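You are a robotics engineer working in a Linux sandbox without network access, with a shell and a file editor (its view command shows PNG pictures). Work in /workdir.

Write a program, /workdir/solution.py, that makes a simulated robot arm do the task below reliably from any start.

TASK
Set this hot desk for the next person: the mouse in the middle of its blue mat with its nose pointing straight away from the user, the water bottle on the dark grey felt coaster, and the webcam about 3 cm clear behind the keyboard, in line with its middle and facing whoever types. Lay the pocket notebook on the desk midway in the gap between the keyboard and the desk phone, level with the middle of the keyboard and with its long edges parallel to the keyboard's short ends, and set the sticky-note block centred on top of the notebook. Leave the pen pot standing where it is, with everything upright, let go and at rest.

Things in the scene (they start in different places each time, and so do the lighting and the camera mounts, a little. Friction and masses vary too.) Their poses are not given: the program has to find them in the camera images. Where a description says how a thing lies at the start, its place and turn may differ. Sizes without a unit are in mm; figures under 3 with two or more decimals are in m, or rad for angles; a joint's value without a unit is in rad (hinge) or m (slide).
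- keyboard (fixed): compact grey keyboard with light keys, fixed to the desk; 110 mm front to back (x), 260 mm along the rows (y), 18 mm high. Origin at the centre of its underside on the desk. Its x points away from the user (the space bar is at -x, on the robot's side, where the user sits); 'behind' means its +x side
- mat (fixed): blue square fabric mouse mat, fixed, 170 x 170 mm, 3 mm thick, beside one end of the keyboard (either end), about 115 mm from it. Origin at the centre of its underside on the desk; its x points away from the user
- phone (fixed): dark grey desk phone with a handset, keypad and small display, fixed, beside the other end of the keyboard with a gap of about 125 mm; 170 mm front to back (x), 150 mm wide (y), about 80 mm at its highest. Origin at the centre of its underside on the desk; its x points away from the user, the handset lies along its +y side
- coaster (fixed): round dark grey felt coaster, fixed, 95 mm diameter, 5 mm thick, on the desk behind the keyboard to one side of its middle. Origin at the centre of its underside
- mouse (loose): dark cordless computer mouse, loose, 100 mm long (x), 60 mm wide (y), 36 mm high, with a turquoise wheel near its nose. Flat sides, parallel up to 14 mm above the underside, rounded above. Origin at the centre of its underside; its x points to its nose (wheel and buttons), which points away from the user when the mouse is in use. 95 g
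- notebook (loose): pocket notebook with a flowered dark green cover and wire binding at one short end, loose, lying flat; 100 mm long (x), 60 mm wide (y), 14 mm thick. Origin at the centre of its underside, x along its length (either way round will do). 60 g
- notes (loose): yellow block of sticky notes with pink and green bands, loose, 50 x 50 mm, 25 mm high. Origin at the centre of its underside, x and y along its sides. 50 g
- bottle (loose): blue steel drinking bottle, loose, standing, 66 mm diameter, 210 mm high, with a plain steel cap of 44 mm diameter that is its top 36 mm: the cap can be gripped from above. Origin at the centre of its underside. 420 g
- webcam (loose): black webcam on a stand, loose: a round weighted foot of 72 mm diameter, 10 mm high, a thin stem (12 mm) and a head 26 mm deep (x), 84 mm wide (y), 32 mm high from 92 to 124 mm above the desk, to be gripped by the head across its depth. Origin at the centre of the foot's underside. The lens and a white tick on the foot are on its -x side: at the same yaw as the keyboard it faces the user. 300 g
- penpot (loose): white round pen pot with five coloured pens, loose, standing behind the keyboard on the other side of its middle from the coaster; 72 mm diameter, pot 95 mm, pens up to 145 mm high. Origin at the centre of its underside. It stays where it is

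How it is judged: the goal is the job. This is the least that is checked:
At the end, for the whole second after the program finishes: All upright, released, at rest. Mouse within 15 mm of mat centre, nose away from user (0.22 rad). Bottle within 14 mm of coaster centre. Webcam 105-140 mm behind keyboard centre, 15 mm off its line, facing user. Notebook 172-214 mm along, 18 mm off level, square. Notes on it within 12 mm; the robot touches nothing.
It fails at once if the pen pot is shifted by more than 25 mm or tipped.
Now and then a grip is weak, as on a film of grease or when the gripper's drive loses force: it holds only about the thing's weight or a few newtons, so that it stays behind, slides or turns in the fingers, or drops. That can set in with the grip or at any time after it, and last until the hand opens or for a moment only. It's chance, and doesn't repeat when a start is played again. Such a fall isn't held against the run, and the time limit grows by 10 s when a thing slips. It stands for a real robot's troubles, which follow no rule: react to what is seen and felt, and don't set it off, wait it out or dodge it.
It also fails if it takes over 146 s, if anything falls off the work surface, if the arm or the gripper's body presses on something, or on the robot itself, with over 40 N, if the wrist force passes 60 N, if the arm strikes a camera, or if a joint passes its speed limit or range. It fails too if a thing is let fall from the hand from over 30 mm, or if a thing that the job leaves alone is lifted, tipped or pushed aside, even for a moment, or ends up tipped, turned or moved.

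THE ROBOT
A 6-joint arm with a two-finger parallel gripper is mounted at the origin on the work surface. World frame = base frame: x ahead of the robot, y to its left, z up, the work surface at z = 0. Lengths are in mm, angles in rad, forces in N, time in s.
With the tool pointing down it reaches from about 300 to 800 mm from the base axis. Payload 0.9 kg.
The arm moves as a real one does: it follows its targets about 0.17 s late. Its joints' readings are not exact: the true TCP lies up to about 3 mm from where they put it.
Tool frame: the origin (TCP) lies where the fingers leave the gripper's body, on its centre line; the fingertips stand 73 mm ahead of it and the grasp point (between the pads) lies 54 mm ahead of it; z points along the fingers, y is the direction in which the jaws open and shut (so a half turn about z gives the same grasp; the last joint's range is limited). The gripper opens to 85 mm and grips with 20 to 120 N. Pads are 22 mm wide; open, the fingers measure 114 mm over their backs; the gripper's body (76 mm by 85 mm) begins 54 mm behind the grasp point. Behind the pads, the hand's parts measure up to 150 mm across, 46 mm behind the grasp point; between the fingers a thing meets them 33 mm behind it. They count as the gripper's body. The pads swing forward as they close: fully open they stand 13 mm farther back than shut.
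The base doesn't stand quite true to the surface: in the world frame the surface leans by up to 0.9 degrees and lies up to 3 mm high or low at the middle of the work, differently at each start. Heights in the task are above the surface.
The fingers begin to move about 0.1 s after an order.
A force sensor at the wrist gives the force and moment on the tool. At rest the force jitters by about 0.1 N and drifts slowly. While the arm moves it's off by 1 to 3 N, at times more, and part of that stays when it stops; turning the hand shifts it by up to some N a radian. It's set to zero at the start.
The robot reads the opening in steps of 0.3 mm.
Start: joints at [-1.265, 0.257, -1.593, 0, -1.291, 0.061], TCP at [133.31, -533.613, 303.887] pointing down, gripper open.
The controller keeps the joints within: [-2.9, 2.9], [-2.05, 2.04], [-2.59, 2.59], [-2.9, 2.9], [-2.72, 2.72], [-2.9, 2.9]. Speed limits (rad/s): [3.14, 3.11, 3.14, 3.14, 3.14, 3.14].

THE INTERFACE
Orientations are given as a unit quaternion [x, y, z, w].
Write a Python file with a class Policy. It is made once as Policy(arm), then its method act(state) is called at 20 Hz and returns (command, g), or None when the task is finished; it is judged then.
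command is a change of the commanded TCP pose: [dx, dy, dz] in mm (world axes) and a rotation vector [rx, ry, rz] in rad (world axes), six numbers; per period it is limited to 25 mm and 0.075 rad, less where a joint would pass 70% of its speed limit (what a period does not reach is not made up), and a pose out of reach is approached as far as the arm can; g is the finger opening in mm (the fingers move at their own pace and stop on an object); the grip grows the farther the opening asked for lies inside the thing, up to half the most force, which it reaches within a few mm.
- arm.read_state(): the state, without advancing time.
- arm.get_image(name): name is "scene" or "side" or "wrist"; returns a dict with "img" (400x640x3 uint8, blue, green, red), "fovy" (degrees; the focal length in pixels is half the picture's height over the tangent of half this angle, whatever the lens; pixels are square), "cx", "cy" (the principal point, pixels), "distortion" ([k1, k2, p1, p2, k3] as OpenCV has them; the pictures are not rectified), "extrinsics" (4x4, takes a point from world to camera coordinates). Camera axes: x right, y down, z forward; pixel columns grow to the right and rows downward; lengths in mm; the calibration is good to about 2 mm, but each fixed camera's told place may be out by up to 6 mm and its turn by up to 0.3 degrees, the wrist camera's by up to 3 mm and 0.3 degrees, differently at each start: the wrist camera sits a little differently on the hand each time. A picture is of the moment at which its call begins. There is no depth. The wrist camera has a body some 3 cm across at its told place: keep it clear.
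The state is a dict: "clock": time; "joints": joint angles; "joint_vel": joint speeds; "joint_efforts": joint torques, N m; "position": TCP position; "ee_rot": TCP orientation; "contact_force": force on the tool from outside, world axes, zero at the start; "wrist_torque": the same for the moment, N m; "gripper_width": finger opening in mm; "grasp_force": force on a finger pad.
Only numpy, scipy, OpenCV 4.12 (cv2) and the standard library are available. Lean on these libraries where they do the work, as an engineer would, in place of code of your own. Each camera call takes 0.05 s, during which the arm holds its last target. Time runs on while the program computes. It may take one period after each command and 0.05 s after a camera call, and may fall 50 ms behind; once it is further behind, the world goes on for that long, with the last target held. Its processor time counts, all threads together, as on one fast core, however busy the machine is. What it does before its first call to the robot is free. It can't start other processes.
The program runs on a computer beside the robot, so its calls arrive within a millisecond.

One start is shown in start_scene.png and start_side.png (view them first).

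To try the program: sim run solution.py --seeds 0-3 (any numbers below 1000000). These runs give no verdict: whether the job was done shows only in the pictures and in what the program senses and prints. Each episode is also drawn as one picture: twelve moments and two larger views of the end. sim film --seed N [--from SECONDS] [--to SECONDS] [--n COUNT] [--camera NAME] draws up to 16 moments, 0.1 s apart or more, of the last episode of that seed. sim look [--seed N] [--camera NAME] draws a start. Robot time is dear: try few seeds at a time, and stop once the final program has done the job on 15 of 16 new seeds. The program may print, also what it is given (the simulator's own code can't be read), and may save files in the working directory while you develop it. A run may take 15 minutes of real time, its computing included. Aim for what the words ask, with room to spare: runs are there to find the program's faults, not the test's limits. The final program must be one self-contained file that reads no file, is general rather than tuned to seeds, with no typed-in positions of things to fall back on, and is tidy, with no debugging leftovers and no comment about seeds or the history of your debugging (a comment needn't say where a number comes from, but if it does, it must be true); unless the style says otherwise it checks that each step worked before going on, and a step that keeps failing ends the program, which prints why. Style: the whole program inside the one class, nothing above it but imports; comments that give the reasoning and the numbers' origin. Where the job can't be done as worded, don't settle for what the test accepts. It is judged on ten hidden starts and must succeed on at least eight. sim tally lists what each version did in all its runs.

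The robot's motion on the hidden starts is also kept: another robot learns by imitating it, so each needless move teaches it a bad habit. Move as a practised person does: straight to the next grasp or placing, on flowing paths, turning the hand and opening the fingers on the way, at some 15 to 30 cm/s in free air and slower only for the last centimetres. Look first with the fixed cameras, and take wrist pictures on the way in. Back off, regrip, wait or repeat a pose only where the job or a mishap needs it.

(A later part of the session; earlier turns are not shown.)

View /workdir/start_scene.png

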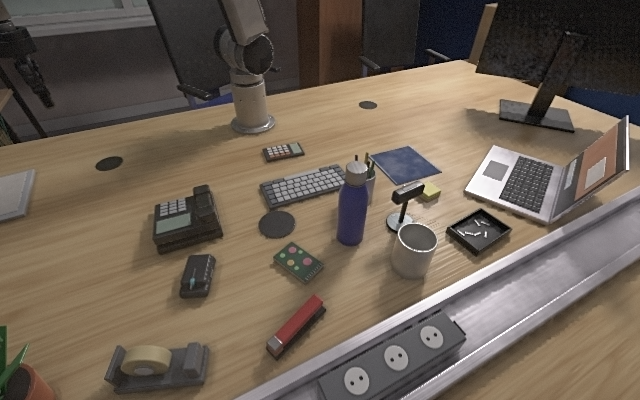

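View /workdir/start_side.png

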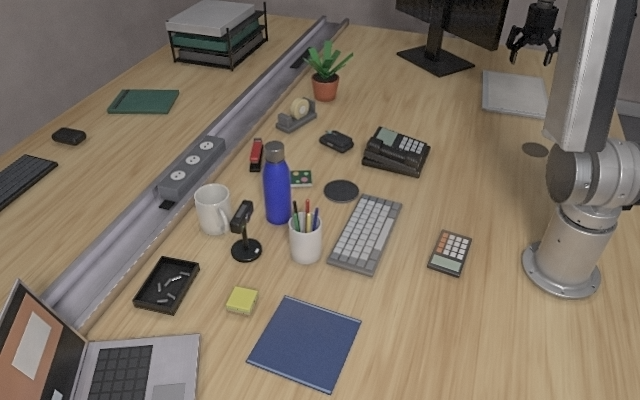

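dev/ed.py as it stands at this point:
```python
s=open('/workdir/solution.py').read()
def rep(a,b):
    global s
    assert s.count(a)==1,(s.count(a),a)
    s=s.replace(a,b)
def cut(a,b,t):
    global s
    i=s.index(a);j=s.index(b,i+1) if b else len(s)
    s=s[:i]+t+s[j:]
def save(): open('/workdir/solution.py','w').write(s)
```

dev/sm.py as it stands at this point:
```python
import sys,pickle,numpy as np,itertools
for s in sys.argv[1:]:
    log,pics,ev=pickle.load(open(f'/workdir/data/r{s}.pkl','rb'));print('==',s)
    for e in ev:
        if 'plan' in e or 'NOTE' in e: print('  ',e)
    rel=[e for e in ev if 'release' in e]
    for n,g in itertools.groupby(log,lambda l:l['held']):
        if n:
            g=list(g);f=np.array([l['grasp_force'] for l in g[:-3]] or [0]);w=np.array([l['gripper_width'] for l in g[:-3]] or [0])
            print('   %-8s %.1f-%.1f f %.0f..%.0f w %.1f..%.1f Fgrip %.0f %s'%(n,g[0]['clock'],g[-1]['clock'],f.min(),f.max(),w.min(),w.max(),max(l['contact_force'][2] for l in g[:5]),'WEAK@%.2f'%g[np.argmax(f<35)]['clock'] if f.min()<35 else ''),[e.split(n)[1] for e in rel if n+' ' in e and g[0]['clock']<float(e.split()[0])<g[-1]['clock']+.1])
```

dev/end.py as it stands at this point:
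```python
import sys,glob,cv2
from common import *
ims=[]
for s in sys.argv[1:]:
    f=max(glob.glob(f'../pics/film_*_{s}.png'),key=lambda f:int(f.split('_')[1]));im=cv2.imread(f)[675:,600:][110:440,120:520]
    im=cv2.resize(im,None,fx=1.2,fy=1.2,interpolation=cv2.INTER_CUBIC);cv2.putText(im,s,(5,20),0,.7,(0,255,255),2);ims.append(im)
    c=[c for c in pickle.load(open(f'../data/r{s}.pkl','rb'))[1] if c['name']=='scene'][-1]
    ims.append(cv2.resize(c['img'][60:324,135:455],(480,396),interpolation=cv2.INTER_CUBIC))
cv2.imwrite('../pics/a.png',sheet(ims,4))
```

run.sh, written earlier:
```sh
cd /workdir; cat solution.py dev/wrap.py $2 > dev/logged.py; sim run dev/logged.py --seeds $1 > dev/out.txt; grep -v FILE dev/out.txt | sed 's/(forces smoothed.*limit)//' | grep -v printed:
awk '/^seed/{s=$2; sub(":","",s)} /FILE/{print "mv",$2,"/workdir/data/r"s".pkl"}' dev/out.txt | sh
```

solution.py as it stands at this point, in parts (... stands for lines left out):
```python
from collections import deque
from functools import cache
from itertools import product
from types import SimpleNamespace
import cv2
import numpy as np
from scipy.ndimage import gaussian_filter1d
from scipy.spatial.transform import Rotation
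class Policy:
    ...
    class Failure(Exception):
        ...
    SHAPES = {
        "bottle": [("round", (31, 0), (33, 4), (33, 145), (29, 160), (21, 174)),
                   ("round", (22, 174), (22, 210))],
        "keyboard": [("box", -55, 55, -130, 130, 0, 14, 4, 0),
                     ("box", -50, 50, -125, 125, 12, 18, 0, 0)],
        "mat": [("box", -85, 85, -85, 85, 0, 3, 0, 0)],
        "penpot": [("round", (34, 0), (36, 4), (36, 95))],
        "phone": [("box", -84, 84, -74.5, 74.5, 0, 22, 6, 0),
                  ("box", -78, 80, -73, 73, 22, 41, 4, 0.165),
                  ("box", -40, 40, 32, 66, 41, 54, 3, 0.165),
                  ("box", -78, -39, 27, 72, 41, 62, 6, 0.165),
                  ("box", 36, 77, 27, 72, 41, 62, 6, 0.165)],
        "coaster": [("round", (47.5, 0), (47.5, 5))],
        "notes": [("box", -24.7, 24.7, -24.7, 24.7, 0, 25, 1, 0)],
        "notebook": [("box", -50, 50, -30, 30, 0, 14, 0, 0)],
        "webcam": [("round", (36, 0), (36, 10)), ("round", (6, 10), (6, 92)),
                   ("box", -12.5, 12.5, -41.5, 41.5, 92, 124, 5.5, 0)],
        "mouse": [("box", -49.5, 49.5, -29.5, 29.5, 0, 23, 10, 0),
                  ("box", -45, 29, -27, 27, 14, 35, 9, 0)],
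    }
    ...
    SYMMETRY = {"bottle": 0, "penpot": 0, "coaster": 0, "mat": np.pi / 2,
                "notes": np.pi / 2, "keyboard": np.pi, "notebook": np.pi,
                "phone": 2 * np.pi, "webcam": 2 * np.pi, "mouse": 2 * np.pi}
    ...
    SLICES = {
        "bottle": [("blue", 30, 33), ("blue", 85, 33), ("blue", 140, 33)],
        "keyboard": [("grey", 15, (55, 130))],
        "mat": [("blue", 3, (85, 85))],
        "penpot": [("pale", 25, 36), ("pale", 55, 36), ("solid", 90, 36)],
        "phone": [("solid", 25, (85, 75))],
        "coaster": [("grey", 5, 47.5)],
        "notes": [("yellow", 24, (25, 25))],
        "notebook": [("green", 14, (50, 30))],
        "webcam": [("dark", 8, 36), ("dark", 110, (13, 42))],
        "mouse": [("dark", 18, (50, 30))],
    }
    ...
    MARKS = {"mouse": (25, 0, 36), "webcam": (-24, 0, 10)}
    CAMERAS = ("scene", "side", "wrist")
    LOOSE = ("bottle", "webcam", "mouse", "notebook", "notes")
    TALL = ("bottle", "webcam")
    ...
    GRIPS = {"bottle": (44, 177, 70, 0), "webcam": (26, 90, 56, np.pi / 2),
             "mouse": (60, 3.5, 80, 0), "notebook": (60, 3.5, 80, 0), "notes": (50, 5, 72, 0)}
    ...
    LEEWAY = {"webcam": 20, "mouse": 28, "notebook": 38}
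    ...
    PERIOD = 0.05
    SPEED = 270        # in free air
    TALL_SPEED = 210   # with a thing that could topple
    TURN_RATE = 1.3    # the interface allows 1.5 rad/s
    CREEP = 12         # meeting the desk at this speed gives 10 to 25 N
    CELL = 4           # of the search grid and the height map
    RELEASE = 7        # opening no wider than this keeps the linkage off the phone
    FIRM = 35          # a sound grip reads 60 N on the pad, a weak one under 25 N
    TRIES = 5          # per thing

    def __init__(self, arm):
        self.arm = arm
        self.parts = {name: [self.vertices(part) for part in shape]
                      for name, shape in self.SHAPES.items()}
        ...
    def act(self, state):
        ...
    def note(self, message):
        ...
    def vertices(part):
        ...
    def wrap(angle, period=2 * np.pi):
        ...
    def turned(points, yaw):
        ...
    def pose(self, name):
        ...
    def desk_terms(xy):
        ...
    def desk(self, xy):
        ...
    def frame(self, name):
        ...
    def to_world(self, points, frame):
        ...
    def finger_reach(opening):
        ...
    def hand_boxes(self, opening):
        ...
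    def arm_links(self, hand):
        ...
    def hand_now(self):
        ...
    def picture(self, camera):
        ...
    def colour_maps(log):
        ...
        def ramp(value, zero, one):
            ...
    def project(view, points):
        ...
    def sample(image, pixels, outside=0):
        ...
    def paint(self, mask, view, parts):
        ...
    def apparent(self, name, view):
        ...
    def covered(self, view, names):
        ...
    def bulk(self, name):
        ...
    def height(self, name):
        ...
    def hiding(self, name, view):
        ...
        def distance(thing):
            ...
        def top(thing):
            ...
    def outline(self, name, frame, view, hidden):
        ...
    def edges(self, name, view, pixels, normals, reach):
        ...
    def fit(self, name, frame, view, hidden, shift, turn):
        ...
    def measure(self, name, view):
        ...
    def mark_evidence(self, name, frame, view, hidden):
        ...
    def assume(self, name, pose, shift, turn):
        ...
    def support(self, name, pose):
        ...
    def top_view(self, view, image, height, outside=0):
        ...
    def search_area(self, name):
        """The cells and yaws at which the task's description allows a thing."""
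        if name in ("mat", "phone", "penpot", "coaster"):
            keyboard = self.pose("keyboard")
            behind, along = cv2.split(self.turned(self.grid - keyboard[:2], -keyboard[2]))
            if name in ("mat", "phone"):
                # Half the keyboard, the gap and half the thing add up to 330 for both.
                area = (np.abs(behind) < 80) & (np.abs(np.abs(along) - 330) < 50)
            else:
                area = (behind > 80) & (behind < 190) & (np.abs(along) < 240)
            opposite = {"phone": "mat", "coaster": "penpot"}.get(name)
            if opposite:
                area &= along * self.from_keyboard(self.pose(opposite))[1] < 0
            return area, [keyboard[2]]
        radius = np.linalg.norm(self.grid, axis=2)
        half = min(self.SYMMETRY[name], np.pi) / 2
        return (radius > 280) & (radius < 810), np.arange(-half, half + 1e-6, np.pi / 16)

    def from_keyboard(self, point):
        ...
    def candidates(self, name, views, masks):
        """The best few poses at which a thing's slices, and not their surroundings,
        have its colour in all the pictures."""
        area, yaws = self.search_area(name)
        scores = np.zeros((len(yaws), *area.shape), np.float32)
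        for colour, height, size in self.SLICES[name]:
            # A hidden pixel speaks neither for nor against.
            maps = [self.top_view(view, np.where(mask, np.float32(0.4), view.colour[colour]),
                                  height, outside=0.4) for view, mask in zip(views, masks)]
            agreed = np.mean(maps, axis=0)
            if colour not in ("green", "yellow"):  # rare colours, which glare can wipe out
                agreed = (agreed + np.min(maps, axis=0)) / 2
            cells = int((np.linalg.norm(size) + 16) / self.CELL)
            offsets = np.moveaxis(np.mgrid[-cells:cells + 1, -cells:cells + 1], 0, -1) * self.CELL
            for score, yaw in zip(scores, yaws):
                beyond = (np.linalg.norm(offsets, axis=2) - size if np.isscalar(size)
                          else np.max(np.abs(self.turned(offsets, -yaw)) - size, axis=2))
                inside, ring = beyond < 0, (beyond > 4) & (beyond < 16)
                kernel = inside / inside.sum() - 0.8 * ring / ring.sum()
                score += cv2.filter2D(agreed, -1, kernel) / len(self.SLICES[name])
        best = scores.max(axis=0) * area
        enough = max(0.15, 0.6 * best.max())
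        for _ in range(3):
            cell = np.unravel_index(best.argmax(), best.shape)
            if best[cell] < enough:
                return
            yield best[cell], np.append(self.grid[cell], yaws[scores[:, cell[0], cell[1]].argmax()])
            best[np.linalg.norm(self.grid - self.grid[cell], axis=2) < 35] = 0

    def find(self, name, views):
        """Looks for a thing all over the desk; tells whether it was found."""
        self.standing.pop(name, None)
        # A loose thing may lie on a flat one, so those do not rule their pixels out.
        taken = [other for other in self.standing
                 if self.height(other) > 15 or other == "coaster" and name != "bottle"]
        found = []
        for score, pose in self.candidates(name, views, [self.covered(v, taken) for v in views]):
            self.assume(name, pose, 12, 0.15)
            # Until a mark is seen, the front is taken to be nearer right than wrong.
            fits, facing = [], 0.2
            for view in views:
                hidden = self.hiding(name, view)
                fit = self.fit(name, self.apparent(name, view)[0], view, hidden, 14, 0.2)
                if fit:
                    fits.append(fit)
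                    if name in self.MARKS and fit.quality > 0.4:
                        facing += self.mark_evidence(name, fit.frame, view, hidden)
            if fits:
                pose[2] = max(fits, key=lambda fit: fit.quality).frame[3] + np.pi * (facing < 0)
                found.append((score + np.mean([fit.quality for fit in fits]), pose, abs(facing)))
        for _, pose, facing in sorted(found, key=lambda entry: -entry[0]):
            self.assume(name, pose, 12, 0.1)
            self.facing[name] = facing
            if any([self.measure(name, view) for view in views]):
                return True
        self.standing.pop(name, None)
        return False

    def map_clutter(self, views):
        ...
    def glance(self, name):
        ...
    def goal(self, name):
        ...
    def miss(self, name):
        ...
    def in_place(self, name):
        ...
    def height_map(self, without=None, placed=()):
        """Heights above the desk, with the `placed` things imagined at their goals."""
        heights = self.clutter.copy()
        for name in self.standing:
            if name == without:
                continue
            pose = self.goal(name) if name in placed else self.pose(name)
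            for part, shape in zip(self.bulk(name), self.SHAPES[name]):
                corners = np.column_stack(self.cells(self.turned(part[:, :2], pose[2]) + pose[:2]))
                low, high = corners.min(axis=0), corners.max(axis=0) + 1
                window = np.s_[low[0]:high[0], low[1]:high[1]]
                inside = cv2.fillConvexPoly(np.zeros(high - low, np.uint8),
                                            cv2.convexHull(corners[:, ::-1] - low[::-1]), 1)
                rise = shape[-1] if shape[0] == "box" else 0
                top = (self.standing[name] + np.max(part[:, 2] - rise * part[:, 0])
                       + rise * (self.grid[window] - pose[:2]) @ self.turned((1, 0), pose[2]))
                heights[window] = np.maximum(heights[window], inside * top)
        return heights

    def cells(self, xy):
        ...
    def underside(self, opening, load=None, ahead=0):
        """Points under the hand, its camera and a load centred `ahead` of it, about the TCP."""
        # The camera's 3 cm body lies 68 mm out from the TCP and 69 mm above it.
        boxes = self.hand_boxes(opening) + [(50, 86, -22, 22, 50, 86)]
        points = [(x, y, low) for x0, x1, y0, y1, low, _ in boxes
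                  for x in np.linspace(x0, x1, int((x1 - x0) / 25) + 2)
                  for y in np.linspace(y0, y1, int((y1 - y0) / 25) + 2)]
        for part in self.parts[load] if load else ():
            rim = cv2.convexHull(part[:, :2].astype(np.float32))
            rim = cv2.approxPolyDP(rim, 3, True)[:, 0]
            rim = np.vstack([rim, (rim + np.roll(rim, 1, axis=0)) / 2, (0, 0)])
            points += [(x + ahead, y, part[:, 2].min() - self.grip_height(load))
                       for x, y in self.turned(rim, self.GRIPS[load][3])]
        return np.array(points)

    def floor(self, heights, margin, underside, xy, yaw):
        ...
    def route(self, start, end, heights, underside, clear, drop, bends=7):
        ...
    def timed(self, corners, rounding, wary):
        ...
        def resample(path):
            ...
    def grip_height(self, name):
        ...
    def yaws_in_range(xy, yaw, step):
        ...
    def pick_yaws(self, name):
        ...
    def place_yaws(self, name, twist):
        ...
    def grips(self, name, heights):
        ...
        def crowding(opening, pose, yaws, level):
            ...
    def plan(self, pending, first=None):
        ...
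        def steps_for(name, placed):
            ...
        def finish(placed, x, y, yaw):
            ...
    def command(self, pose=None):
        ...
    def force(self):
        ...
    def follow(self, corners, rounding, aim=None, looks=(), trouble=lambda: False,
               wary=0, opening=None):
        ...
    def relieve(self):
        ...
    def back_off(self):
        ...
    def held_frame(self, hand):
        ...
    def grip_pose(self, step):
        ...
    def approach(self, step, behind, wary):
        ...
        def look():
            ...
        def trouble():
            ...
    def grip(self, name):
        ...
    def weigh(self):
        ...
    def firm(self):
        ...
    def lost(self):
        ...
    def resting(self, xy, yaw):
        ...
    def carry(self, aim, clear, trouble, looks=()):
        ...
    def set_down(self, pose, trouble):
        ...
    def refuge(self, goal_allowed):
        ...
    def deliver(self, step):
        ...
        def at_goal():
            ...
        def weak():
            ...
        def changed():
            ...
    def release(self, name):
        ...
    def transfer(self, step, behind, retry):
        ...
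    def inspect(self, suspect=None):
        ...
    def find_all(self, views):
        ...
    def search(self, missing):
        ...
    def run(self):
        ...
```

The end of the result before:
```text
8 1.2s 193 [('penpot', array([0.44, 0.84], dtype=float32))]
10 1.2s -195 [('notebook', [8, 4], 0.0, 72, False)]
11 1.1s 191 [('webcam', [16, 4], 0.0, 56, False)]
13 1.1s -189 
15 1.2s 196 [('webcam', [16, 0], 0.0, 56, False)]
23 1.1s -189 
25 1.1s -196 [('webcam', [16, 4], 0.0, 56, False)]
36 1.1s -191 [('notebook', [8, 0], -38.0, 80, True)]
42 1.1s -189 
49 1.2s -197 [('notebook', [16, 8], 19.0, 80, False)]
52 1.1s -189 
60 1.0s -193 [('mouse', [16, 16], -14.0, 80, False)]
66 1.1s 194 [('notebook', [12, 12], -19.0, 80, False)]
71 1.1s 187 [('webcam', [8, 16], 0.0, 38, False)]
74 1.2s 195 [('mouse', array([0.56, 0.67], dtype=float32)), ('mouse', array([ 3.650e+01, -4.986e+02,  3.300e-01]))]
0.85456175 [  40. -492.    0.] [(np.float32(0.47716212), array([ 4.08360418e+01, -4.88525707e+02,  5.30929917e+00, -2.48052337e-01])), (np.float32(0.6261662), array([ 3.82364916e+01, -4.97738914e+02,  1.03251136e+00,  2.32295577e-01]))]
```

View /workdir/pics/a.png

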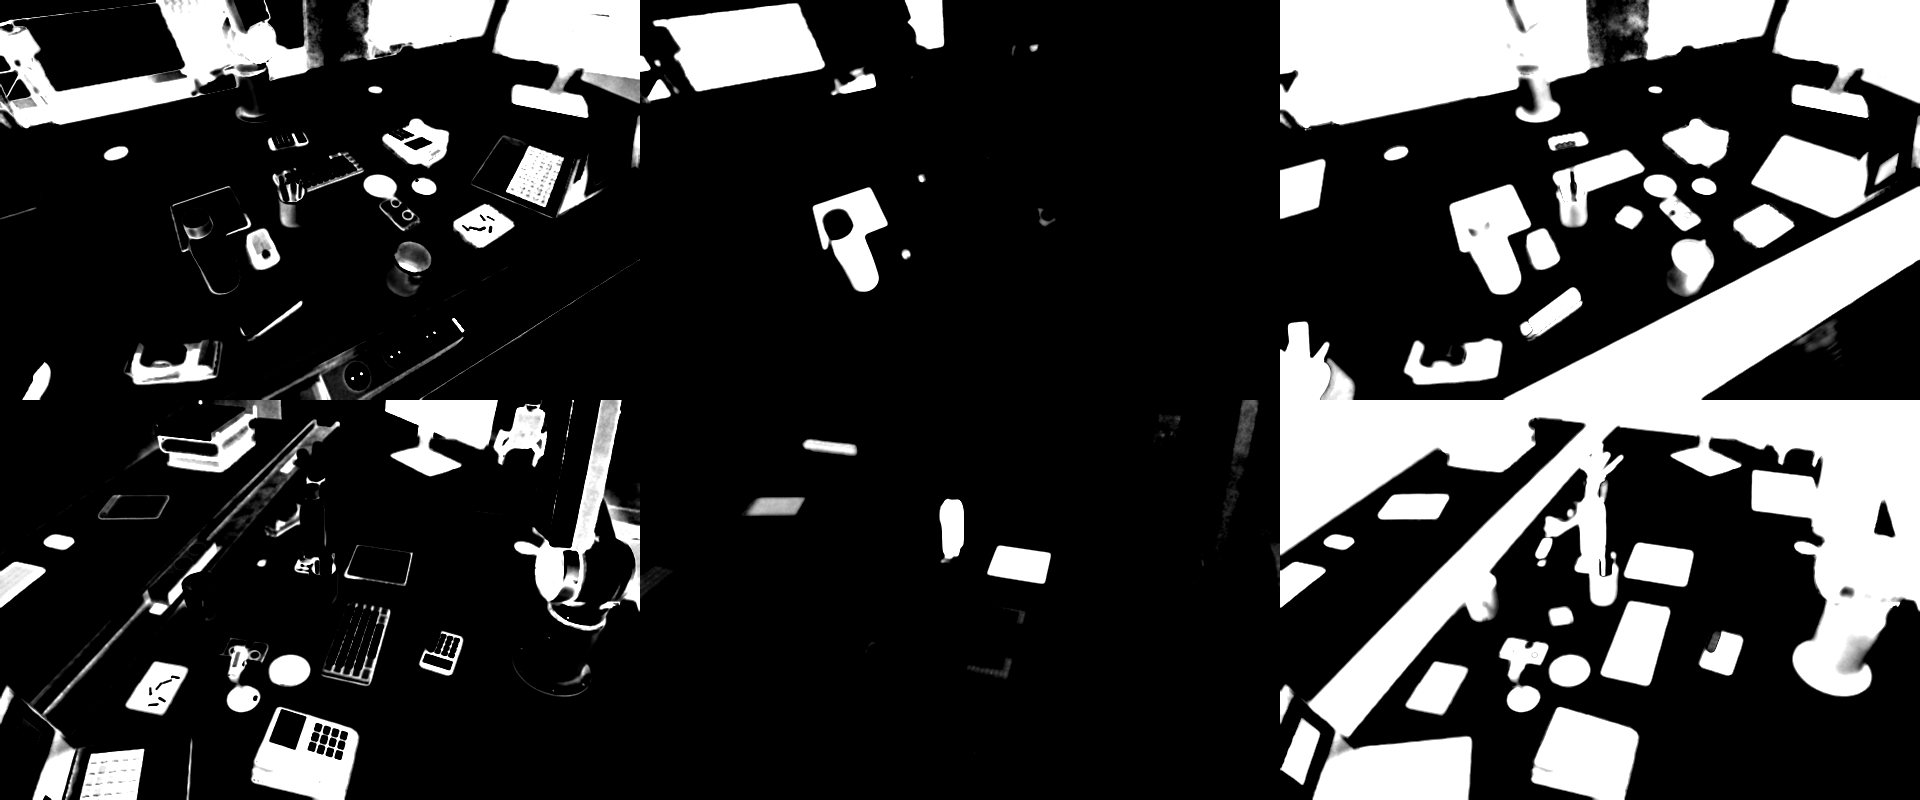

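```bash
cd /workdir/dev; python3 - <<'E'
from ed import *
rep('max(0.15, 0.6 * best.max())\n        for _ in range(3)','max(0.15, 0.45 * best.max())\n        for _ in range(4)')
rep('''        return (radius > 280) & (radius < 810), np.arange(-half, half + 1e-6, np.pi / 16)''','''        in_reach = (radius > 280) & (radius < 810) & (self.grid[..., 0] > 200)  # ahead of the base
        return in_reach, np.arange(-half, half + 1e-6, np.pi / 16)''')
rep('''                found.append((score + np.mean([fit.quality for fit in fits]), pose, abs(facing)))''','''                score += 1.5 * np.mean([fit.quality for fit in fits]) + min(abs(facing), 0.5)
                found.append((score, pose, abs(facing)))''')
rep('''else self.pose(name)
            for part, shape''','''else self.pose(name)
            level = self.support(name, pose) if name in placed else self.standing[name]
            for part, shape''')
rep('top = (self.standing[name] + np.max','top = (level + np.max')
rep('22, 50, 86)]','22, 46, 86)]')
save()
E
export OMP_NUM_THREADS=1; python3 pl.py 0 79; for s in 36 13 49 66 71 74; do sh run.sh $s | grep -v -e drawn -e '^1 run'; done; python3 sm.py 36 13 49 66 71 74; python3 end.py 36 13 49 66 71 74
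```

View /workdir/pics/a.png

```text
8 1.2s 193 [('penpot', array([0.44, 0.84], dtype=float32))]
10 1.3s -195 [('notebook', [8, 4], 0.0, 72, False)]
13 1.2s -189 
19 1.2s 195 [('notebook', [16, 12], 19.0, 80, False)]
23 1.3s -189 
36 1.1s -191 [('notebook', [8, 0], -38.0, 80, True)]
42 1.1s -189 
49 1.1s -197 [('notebook', [16, 8], 19.0, 80, False)]
52 1.1s -189 
60 1.2s -193 [('mouse', [16, 16], -14.0, 80, False)]
66 1.2s 194 [('notebook', [12, 12], -19.0, 80, False)]
71 1.1s 187 [('webcam', [8, 16], 0.0, 38, False)]
seed 36: ran (38.23 s, 1.18 s of it while the program computed)
  peaks : {'wrist_N': 26.73, 'joint_speed': 0.44}
    5.7 s: the grip on the mouse has weakened
    11.5 s: the grip on the notebook has weakened
    36.8 s: the desk is set
    miss {'bottle': (0.42, 0.0), 'webcam': (0.97, 0.0), 'mouse': (2.48, 0.03), 'notebook': (1.84, 0.01), 'notes': (3.18, 0.0)}
seed 13: ran (30.24 s, 1.14 s of it while the program computed)
  peaks : {'wrist_N': 23.72, 'joint_speed': 0.5}
    28.8 s: the desk is set
    miss {'bottle': (0.92, 0.0), 'webcam': (0.7, 0.02), 'mouse': (2.74, 0.01), 'notebook': (2.47, 0.0), 'notes': (0.44, 0.01)}
seed 49: ran (37.48 s, 1.02 s of it while the program computed)
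  peaks : {'wrist_N': 23.87, 'joint_speed': 0.56}
    15.8 s: the grip on the mouse has weakened
    36.0 s: the desk is set
    miss {'bottle': (0.73, 0.0), 'webcam': (1.24, 0.02), 'mouse': (1.26, 0.01), 'notebook': (0.29, 0.0), 'notes': (1.16, 0.01)}
seed 66: ran (31.37 s, 1.12 s of it while the program computed)
  peaks : {'wrist_N': 20.69, 'joint_speed': 0.46}
    29.9 s: the desk is set
    miss {'bottle': (2.24, 0.0), 'webcam': (0.83, 0.0), 'mouse': (0.77, 0.02), 'notebook': (1.94, 0.02), 'notes': (2.36, 0.02)}
seed 71: ran (36.54 s, 1.39 s of it while the program computed)
  peaks : {'wrist_N': 22.47, 'joint_speed': 0.55}
    5.9 s: the grip on the notebook has weakened
    6.0 s: the notebook has slipped out of the fingers
    35.1 s: the desk is set
    miss {'bottle': (0.4, 0.0), 'webcam': (0.53, 0.02), 'mouse': (2.96, 0.02), 'notebook': (1.23, 0.01), 'notes': (1.8, 0.01)}
seed 74: ran (31.68 s, 1.08 s of it while the program computed)
  peaks : {'wrist_N': 20.28, 'joint_speed': 0.49}
    30.2 s: the desk is set
    miss {'bottle': (0.92, 0.0), 'webcam': (1.29, 0.01), 'mouse': (3.32, 0.01), 'notebook': (1.86, 0.01), 'notes': (2.04, 0.02)}
== 36
   0.00 plan ['mouse 0.1 0.0 a0 o80', 'notebook -0.3 -0.0 a-38 o80 STOP', 'notes -0.1 -0.0 a0 o72', 'webcam 1.0 1.6 a0 o56', 'bottle 1.4 1.4 a0 o70']
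   5.67 NOTE the grip on the mouse has weakened
   11.47 NOTE the grip on the notebook has weakened
   14.32 plan ['notebook -0.3 -0.0 a0 o80', 'notes -0.1 -0.0 a0 o72', 'webcam 1.0 1.6 a0 o56', 'bottle 1.4 1.4 a0 o70']
   36.77 NOTE the desk is set
   mouse    4.7-8.6 f 10..72 w 58.5..59.9 Fgrip 20 WEAK@5.67 [' dz 8.7 F [ 0.9 -2.7 13.9]']
   notebook 11.1-13.4 f 32..66 w 57.9..59.1 Fgrip 23 WEAK@11.47 [' dz 7.6 F [ 1.  -0.8  3.4]']
   notebook 16.6-20.2 f 64..67 w 58.2..58.2 Fgrip 24  [' dz 2.1 F [-3.1  4.2 24.8]']
   notes    23.2-26.0 f 65..67 w 48.6..48.6 Fgrip 18  [' dz 4.4 F [-2.1  5.1 26.1]']
   webcam   28.6-31.7 f 59..61 w 25.3..25.3 Fgrip 3  [' dz 0.1 F [-1.8 -1.   9.8]']
   bottle   33.9-35.8 f 61..62 w 42.6..42.6 Fgrip 11  [' dz 1.5 F [-2.2  2.   7.1]']
== 13
   0.00 plan ['notebook 0.4 -0.0 a0 o80', 'notes -1.3 -1.6 a0 o72', 'mouse 0.3 -0.1 a0 o80', 'webcam -1.3 -1.6 a0 o56', 'bottle -1.8 -1.8 a0 o70']
   28.79 NOTE the desk is set
   notebook 4.5-6.9 f 62..66 w 57.7..57.9 Fgrip 21  [' dz 2.0 F [-3.   0.7 21.4]']
   notes    9.7-12.6 f 64..67 w 48.6..48.6 Fgrip 13  [' dz 1.5 F [-2.6  2.9 23.7]']
   mouse    15.5-18.7 f 67..69 w 58.8..58.8 Fgrip 20  [' dz 2.1 F [-1.7 -2.6 11.8]']
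   webcam   21.1-23.7 f 62..63 w 25.3..25.3 Fgrip 8  [' dz 0.2 F [-0.3  2.4  9.6]']
   bottle   25.9-27.8 f 61..63 w 42.6..42.6 Fgrip 14  [' dz 0.5 F [-1.   0.3  5.3]']
== 49
   0.00 plan ['webcam -1.2 -1.5 a0 o56', 'notebook 0.3 0.0 a19 o80', 'mouse 0.4 0.1 a0 o80', 'notes 1.1 0.0 a0 o72', 'bottle -0.2 -0.2 a0 o70']
   15.78 NOTE the grip on the mouse has weakened
   18.57 plan ['mouse 0.4 0.1 a0 o80', 'notes 1.1 0.0 a0 o72', 'bottle -0.2 -0.2 a0 o70']
   36.02 NOTE the desk is set
   webcam   5.4-7.3 f 60..62 w 25.3..25.3 Fgrip 11  [' dz 0.6 F [-3.5 -0.  12. ]']
   notebook 10.1-12.6 f 63..65 w 57.9..57.9 Fgrip 24  [' dz 3.3 F [-3.1  2.3 24.8]']
   mouse    15.0-17.6 f 11..67 w 58.8..59.9 Fgrip 1 WEAK@15.78 [' dz -2.4 F [0.8 0.  0.9]']
   mouse    20.5-24.1 f 65..68 w 58.8..58.8 Fgrip 24  [' dz -0.2 F [-0.8 -1.2  9.1]']
   notes    26.3-29.8 f 64..66 w 48.6..48.6 Fgrip 20  [' dz 3.0 F [-0.6  2.5 22.3]']
   bottle   32.4-35.1 f 61..63 w 42.6..42.6 Fgrip 14  [' dz -0.5 F [-0.9 -1.3  4.7]']
== 66
   0.00 plan ['notebook -0.2 0.0 a-19 o80', 'webcam 1.1 1.6 a0 o56', 'notes 0.5 0.0 a0 o72', 'bottle 0.3 0.3 a0 o70', 'mouse 0.2 0.0 a0 o80']
   29.92 NOTE the desk is set
   notebook 5.3-8.2 f 62..65 w 57.9..57.9 Fgrip 9  [' dz 3.8 F [-4.1 -3.6 15.5]']
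   webcam   10.9-13.2 f 61..63 w 25.3..25.3 Fgrip 8  [' dz 0.6 F [-2.3 -0.5 10.8]']
   notes    15.6-18.8 f 63..65 w 48.8..48.8 Fgrip 19  [' dz 1.6 F [-1.  -1.3 10. ]']
   bottle   21.1-24.5 f 61..63 w 42.6..42.6 Fgrip 15  [' dz -0.3 F [-0.9 -0.3  6.4]']
   mouse    27.0-29.0 f 66..68 w 58.8..58.8 Fgrip 21  [' dz 0.8 F [-2.4  2.2 19.2]']
== 71
   0.00 plan ['notebook 0.4 0.0 a0 o80', 'mouse 0.6 -0.0 a0 o80', 'bottle -0.2 -0.2 a0 o70', 'webcam -0.8 -1.5 a0 o38', 'notes -0.1 -1.5 a0 o72']
   5.88 NOTE the grip on the notebook has weakened
   6.03 NOTE the notebook has slipped out of the fingers
   7.18 plan ['notebook 0.4 0.0 a0 o80', 'mouse 0.6 -0.0 a0 o80', 'bottle -0.2 -0.2 a0 o70', 'webcam -0.8 -1.5 a0 o38', 'notes -0.1 -1.5 a0 o72']
   35.09 NOTE the desk is set
   notebook 5.6-6.2 f 0..64 w 46.3..59.9 Fgrip 4 WEAK@5.88 [' dz 17.6 F [-0.5  0.9  0.6]']
   notebook 9.5-12.1 f 63..66 w 57.9..57.9 Fgrip 22  [' dz -0.3 F [-3.9  0.  22.9]']
   mouse    14.5-18.3 f 67..67 w 58.8..58.8 Fgrip 1  [' dz 2.3 F [-1.6  2.   8.6]']
   bottle   21.4-23.8 f 61..63 w 42.6..42.6 Fgrip 13  [' dz -0.2 F [-0.6  0.5  5. ]']
   webcam   26.0-28.0 f 59..60 w 25.3..25.3 Fgrip 11  [' dz 0.2 F [-2.2 -0.3  9.6]']
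   notes    30.6-34.1 f 63..65 w 48.8..48.8 Fgrip 17  [' dz 0.1 F [-2.3 -0.7 15.2]']
== 74
   0.00 plan ['notebook 0.1 0.0 a0 o80', 'notes -1.0 -1.6 a0 o72', 'webcam -1.4 -1.6 a0 o56', 'bottle -0.2 -0.2 a0 o70', 'mouse 0.0 0.0 a0 o80']
   30.23 NOTE the desk is set
   notebook 5.7-8.0 f 64..66 w 58.2..58.2 Fgrip 2  [' dz 2.0 F [-2.7 -3.  19.6]']
   notes    10.5-12.9 f 63..65 w 48.8..48.8 Fgrip 19  [' dz 0.3 F [-3.  -2.5 19.4]']
   webcam   15.1-17.5 f 58..60 w 25.3..25.3 Fgrip 5  [' dz 1.2 F [-3.4  1.1 11.2]']
   bottle   20.3-24.3 f 61..62 w 42.9..42.9 Fgrip 13  [' dz -2.9 F [-0.6 -0.6  4.2]']
   mouse    27.3-29.3 f 66..68 w 59.1..59.1 Fgrip 22  [' dz 1.7 F [-2.4  3.  17.3]']
```

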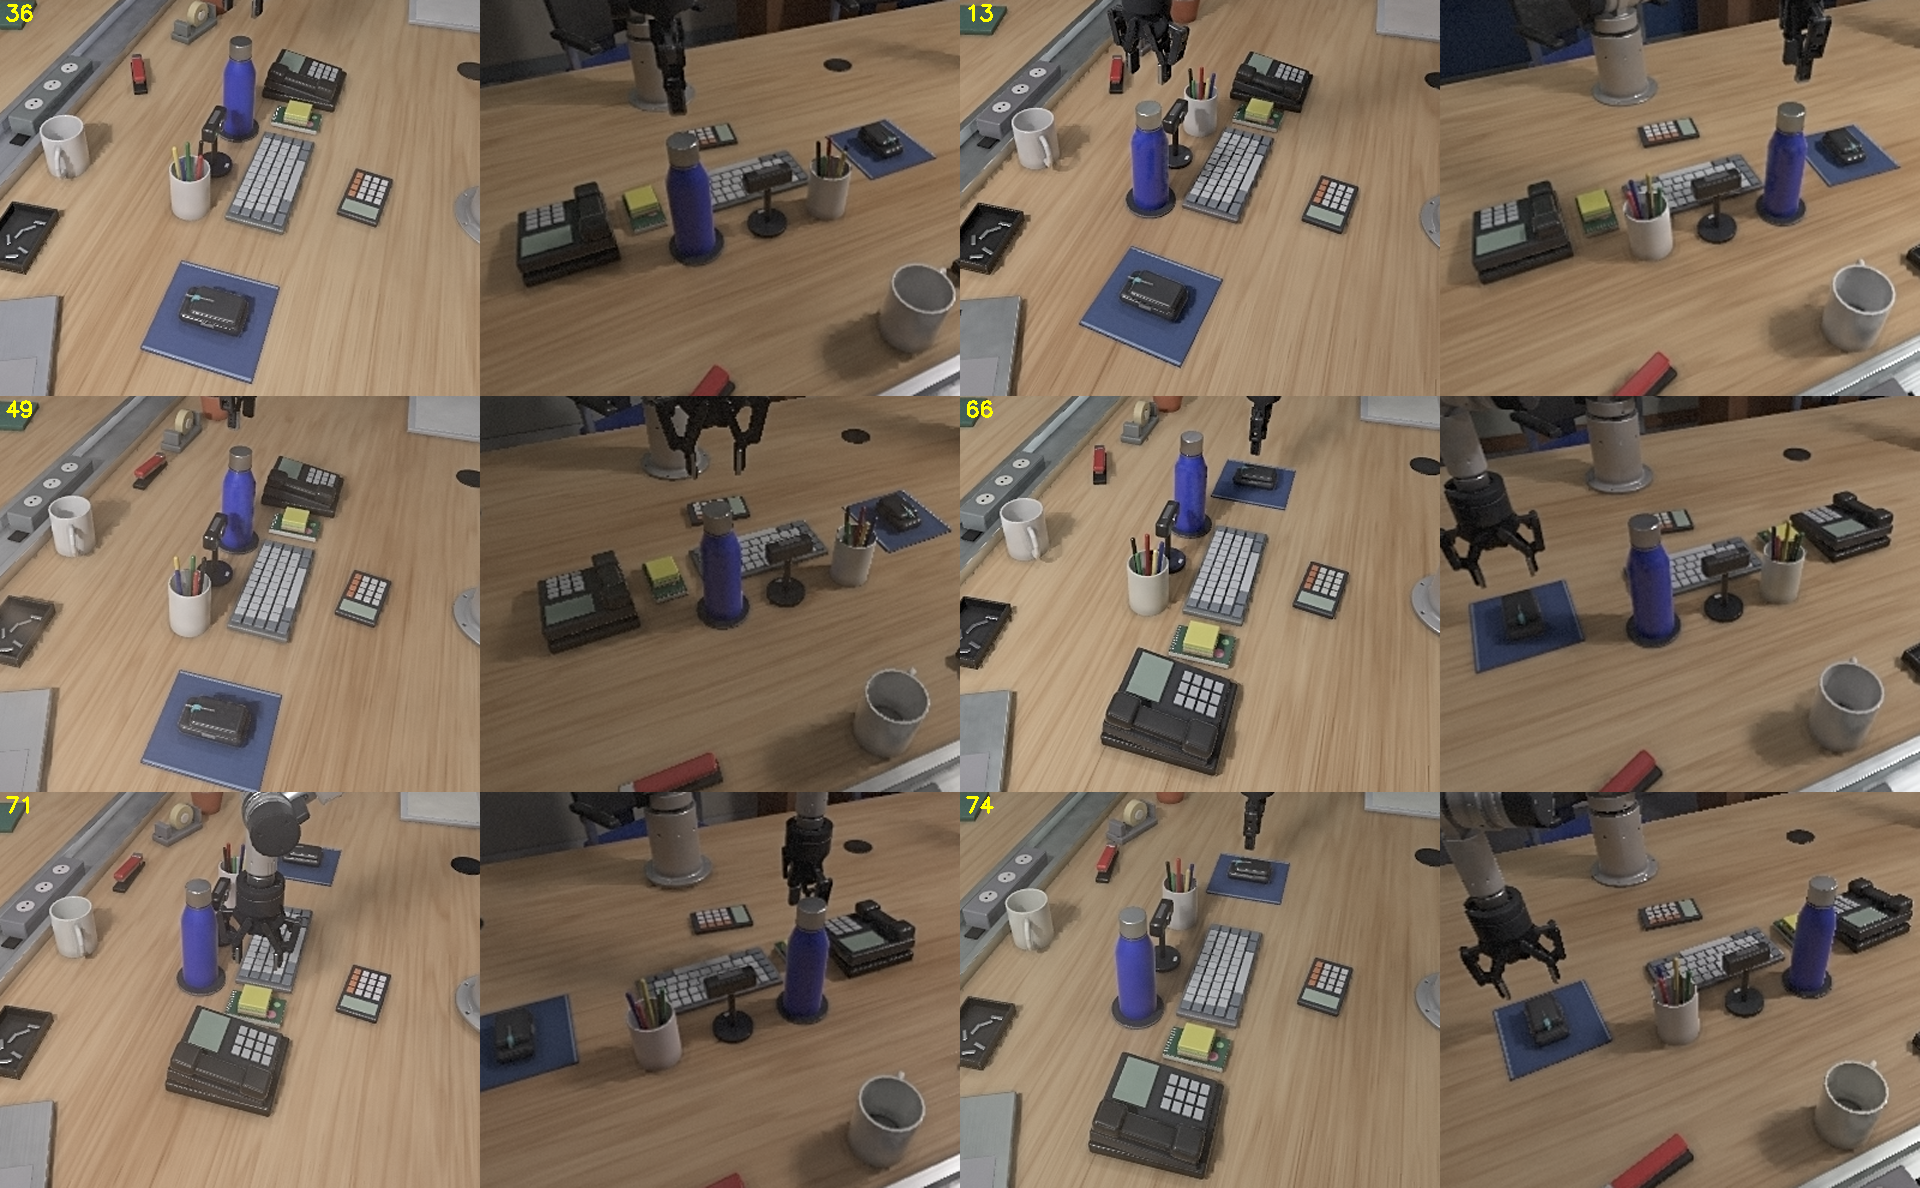

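```bash
cd /workdir/dev; python3 - <<'E'
from ed import *
rep('FIRM = 35          # a sound grip reads 60 N on the pad, a weak one under 25 N','FIRM = 48          # a sound grip reads about 60 N on the pad')
save()
E
cat > fault.py <<'E'

Logged=Policy
class Policy(Logged):
    seen=set(); n=0; on=None
    def act(s,st):
        r=super().act(st)
        if r is None: return r
        h=s.held and s.held.name
        s.n=s.n+1 if h else 0
        if h and h not in s.seen and s.n==18: s.seen.add(h); s.on=h; s.e('NOTE fault '+h+' at z %.0f'%(st['position'][2]-s.grip_height(h)))
        if s.on and r[1]>s.GRIPS[s.on][0]: s.on=None
        if s.on in('bottle','webcam') and s.n<60:
            return r[0], s.GRIPS[s.on][0]-0.1
        if s.on and s.n<22: return r[0], s.GRIPS[s.on][0]+3
        return r
E
sh run.sh 25-25 dev/fault.py;sh run.sh 34 dev/fault.py; sh run.sh 48 dev/fault.py; python3 sm.py 25 34 48; python3 end.py 25 34 48
```

View /workdir/pics/a.png

```text
seed 25: stopped at 31.97 s: the arm or the gripper's body pressed on something with over 40 N (gripper body on penpot_c16) (31.97 s, 1.61 s of it while the program computed)
  peaks : {'wrist_N': 52.36, 'joint_speed': 0.45}
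    6.8 s: the grip on the mouse has weakened
    7.1 s: the mouse has slipped out of the fingers
    15.1 s: the grip on the notebook has weakened
    15.4 s: the notebook has slipped out of the fingers
    24.9 s: the grip on the notes has weakened
    25.2 s: the notes has slipped out of the fingers
    27.8 s: the hand ran into something
    29.9 s: the hand ran into something
    32.0 s: the hand ran into something
seed 25 drawn, picture: /workdir/pics/film_101_25.png
1 run
seed 34: ran (59.24 s, 1.94 s of it while the program computed)
  peaks : {'wrist_N': 58.81, 'joint_speed': 0.34}
    5.4 s: the grip on the notebook has weakened
    5.6 s: the notebook has slipped out of the fingers
    10.0 s: the grip on the notebook has weakened
    10.3 s: the notebook has slipped out of the fingers
    14.0 s: the grip on the notebook has weakened
    14.2 s: the notebook has slipped out of the fingers
    23.4 s: the grip on the notes has weakened
    23.7 s: the notes has slipped out of the fingers
    32.5 s: the grip on the webcam has weakened
    41.2 s: the grip on the bottle has weakened
    51.9 s: the grip on the mouse has weakened
    52.1 s: the mouse has slipped out of the fingers
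    57.7 s: the desk is set
    miss {'bottle': (2.3, 0.0), 'webcam': (0.69, 0.01), 'mouse': (1.92, 0.01), 'notebook': (1.13, 0.0), 'notes': (0.16, 0.03)}
seed 34 drawn, picture: /workdir/pics/film_102_34.png
1 run
seed 48: ran (40.74 s, 1.44 s of it while the program computed)
  peaks : {'wrist_N': 46.17, 'joint_speed': 0.44}
    6.2 s: the grip on the webcam has weakened
    15.6 s: the grip on the notebook has weakened
    21.6 s: the grip on the notes has weakened
    21.9 s: the notes has slipped out of the fingers
    26.2 s: the grip on the notes has weakened
    26.5 s: the notes has slipped out of the fingers
    29.9 s: the hand ran into something
    30.7 s: poor grip on the notes: 36 mm, 0 N
    34.5 s: poor grip on the notes: 36 mm, 0 N
    38.1 s: poor grip on the notes: 36 mm, 0 N
    Stopped at 39.2 s: the notes is not in place after 5 tries
    miss {'bottle': (369.24, 0.0), 'webcam': (3.82, 0.0), 'mouse': (176.76, 0.17), 'notebook': (0.44, 0.0), 'notes': (23.02, 0.01)}
seed 48 drawn, picture: /workdir/pics/film_103_48.png
1 run
== 25
   0.00 plan ['mouse 0.0 -0.0 a0 o80', 'notebook -0.2 -0.0 a0 o80', 'notes 0.4 -0.0 a0 o72', 'bottle -0.2 -0.2 a0 o70', 'webcam -2.4 -1.6 a0 o56']
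   6.66 NOTE fault mouse at z 34
   6.81 NOTE the grip on the mouse has weakened
   7.06 NOTE the mouse has slipped out of the fingers
   8.21 plan ['mouse -0.0 -0.0 a0 o80', 'notebook -0.2 -0.0 a0 o80', 'notes 0.4 -0.0 a0 o72', 'bottle -0.2 -0.2 a0 o70', 'webcam -2.4 -1.6 a0 o56']
   14.98 NOTE fault notebook at z 39
   15.13 NOTE the grip on the notebook has weakened
   15.38 NOTE the notebook has slipped out of the fingers
   16.53 plan ['notebook -0.1 -0.0 a0 o80', 'notes 0.4 -0.0 a0 o72', 'bottle -0.2 -0.2 a0 o70', 'webcam -2.4 -1.6 a0 o56']
   24.78 NOTE fault notes at z 90
   mouse    5.8-7.3 f 0..70 w 46.3..63.0 Fgrip 19 WEAK@6.81 [' dz 36.1 F [ 3.2 -5.3 24.6]']
   mouse    10.5-12.0 f 64..66 w 58.8..58.8 Fgrip 15  [' dz 3.1 F [-1.6 -1.   8.5]']
   notebook 14.1-15.6 f 0..64 w 46.0..63.0 Fgrip 4 WEAK@15.13 [' dz 40.1 F [ 0.9 -0.6  1.8]']
   notebook 18.8-21.6 f 61..65 w 58.2..58.8 Fgrip 38  [' dz 2.1 F [-4.5  3.2 16.7]']
   notes    23.9-24.8 f 64..66 w 48.8..48.8 Fgrip 18  []
== 34
   0.00 plan ['notebook 0.1 0.0 a0 o80', 'notes 0.3 0.0 a0 o72', 'webcam 0.7 1.6 a0 o56', 'bottle 0.3 -0.2 a0 o70', 'mouse -0.2 0.1 a0 o80']
   5.42 NOTE the grip on the notebook has weakened
   5.57 NOTE the notebook has slipped out of the fingers
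   6.72 plan ['notebook 0.1 0.0 a0 o80', 'notes 0.3 0.0 a0 o72', 'webcam 0.7 1.6 a0 o56', 'bottle 0.3 -0.2 a0 o70', 'mouse -0.2 0.1 a0 o80']
   9.86 NOTE fault notebook at z 48
   10.01 NOTE the grip on the notebook has weakened
   10.26 NOTE the notebook has slipped out of the fingers
   11.41 plan ['notebook 0.0 0.0 a0 o80', 'notes 0.3 0.0 a0 o72', 'webcam 0.7 1.6 a0 o56', 'bottle 0.3 -0.2 a0 o70', 'mouse -0.2 0.1 a0 o80']
   14.04 NOTE the grip on the notebook has weakened
   14.19 NOTE the notebook has slipped out of the fingers
   15.34 plan ['notebook 0.0 0.0 a0 o80', 'notes 0.3 0.0 a0 o72', 'webcam 0.7 1.6 a0 o56', 'bottle 0.3 -0.2 a0 o70', 'mouse -0.3 0.1 a0 o80']
   23.23 NOTE fault notes at z 43
   23.43 NOTE the grip on the notes has weakened
   23.68 NOTE the notes has slipped out of the fingers
   24.83 plan ['notes 0.3 0.0 a0 o62', 'webcam 0.7 1.6 a0 o56', 'bottle 0.3 -0.2 a0 o70', 'mouse -0.3 0.1 a0 o80']
   32.34 NOTE fault webcam at z 33
   32.49 NOTE the grip on the webcam has weakened
   41.09 NOTE fault bottle at z 61
   41.24 NOTE the grip on the bottle has weakened
   51.74 NOTE fault mouse at z 30
   51.89 NOTE the grip on the mouse has weakened
   52.14 NOTE the mouse has slipped out of the fingers
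   53.29 plan ['mouse 0.1 0.1 a0 o80']
   57.74 NOTE the desk is set
   notebook 5.2-5.8 f 0..66 w 46.0..59.9 Fgrip 16 WEAK@5.42 [' dz 17.4 F [0.1 0.6 1.1]']
   notebook 9.0-10.5 f 0..64 w 46.0..63.0 Fgrip 23 WEAK@10.01 [' dz 50.4 F [-0.1  0.7 -0.8]']
   notebook 13.8-14.4 f 0..67 w 46.3..59.9 Fgrip 27 WEAK@14.04 [' dz 18.7 F [ 0.  -0.3  0.1]']
   notebook 17.7-20.0 f 61..66 w 57.9..58.2 Fgrip 28  [' dz 0.5 F [-2.4 -2.3 17.6]']
   notes    22.4-23.9 f 0..65 w 36.1..53.1 Fgrip 9 WEAK@23.43 [' dz 46.5 F [0.9 0.  0.1]']
   notes    27.1-29.3 f 51..64 w 49.1..49.1 Fgrip 28  [' dz -4.3 F [-1.8 -1.4 17.1]']
   webcam   31.5-37.4 f 5..62 w 25.3..25.8 Fgrip 6 WEAK@32.49 [' dz 1.2 F [-2.  -0.6  7.2]']
   bottle   40.2-47.8 f 2..64 w 42.6..44.0 Fgrip 13 WEAK@41.24 [' dz -0.3 F [ 0.1 -1.7  3.5]']
   mouse    50.8-52.3 f 0..70 w 46.3..63.0 Fgrip 20 WEAK@51.89 [' dz 33.5 F [ 1.6 11.2 47.9]']
   mouse    55.4-56.8 f 64..67 w 58.8..58.8 Fgrip 29  [' dz 0.3 F [-2.6  1.8 18.1]']
== 48
   0.00 plan ['webcam -1.4 -1.5 a0 o56', 'notebook -0.2 0.0 a0 o80', 'notes -0.1 0.0 a0 o72', 'mouse -0.1 0.0 a0 o80', 'bottle -0.2 -0.2 a0 o70']
   6.08 NOTE fault webcam at z 29
   6.23 NOTE the grip on the webcam has weakened
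   9.18 plan ['webcam -1.5 -1.5 a0 o56', 'notebook -0.2 0.0 a0 o80', 'notes -0.1 0.0 a0 o72', 'mouse -0.1 0.0 a0 o80', 'bottle -0.2 -0.2 a0 o70']
   15.60 NOTE the grip on the notebook has weakened
   16.20 NOTE fault notebook at z 12
   21.65 NOTE the grip on the notes has weakened
   21.95 NOTE the notes has slipped out of the fingers
   23.10 plan ['notes -0.2 0.0 a0 o72', 'mouse -0.1 0.0 a0 o80', 'bottle -0.2 -0.2 a0 o70']
   26.05 NOTE fault notes at z 35
   26.25 NOTE the grip on the notes has weakened
   26.50 NOTE the notes has slipped out of the fingers
   27.65 plan ['notes 1.6 0.0 a0 o72', 'mouse -0.1 0.0 a0 o80', 'bottle -0.2 -0.2 a0 o70']
   29.85 NOTE the hand ran into something
   30.70 NOTE poor grip on the notes: 36 mm, 0 N
   31.85 plan ['notes 1.6 0.0 a0 o72', 'mouse -0.1 0.0 a0 o80', 'bottle -0.2 -0.2 a0 o70']
   34.46 NOTE poor grip on the notes: 36 mm, 0 N
   35.61 plan ['notes 1.6 0.0 a0 o72', 'mouse -0.1 0.0 a0 o80', 'bottle -0.2 -0.2 a0 o70']
   38.06 NOTE poor grip on the notes: 36 mm, 0 N
   39.21 plan ['notes 1.6 0.0 a0 o72', 'mouse -0.1 0.0 a0 o80', 'bottle -0.2 -0.2 a0 o70']
   webcam   5.2-8.2 f 6..62 w 25.3..25.8 Fgrip 5 WEAK@6.23 [' dz -0.2 F [-2.8 -0.3  8.3]']
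   webcam   11.3-12.9 f 61..63 w 25.3..25.3 Fgrip 5  [' dz -0.0 F [-3.1 -0.6 10.6]']
   notebook 15.3-19.1 f 0..67 w 57.1..63.0 Fgrip 23 WEAK@15.60 [' dz 5.3 F [-3.6 -1.7 30.2]']
   notes    21.4-22.1 f 0..65 w 36.1..50.0 Fgrip 1 WEAK@21.65 [' dz 20.1 F [-0.2  0.5 -0.4]']
   notes    25.2-26.7 f 0..65 w 36.1..53.1 Fgrip 19 WEAK@26.25 [' dz 29.4 F [-0.3  0.3 -0. ]']
```

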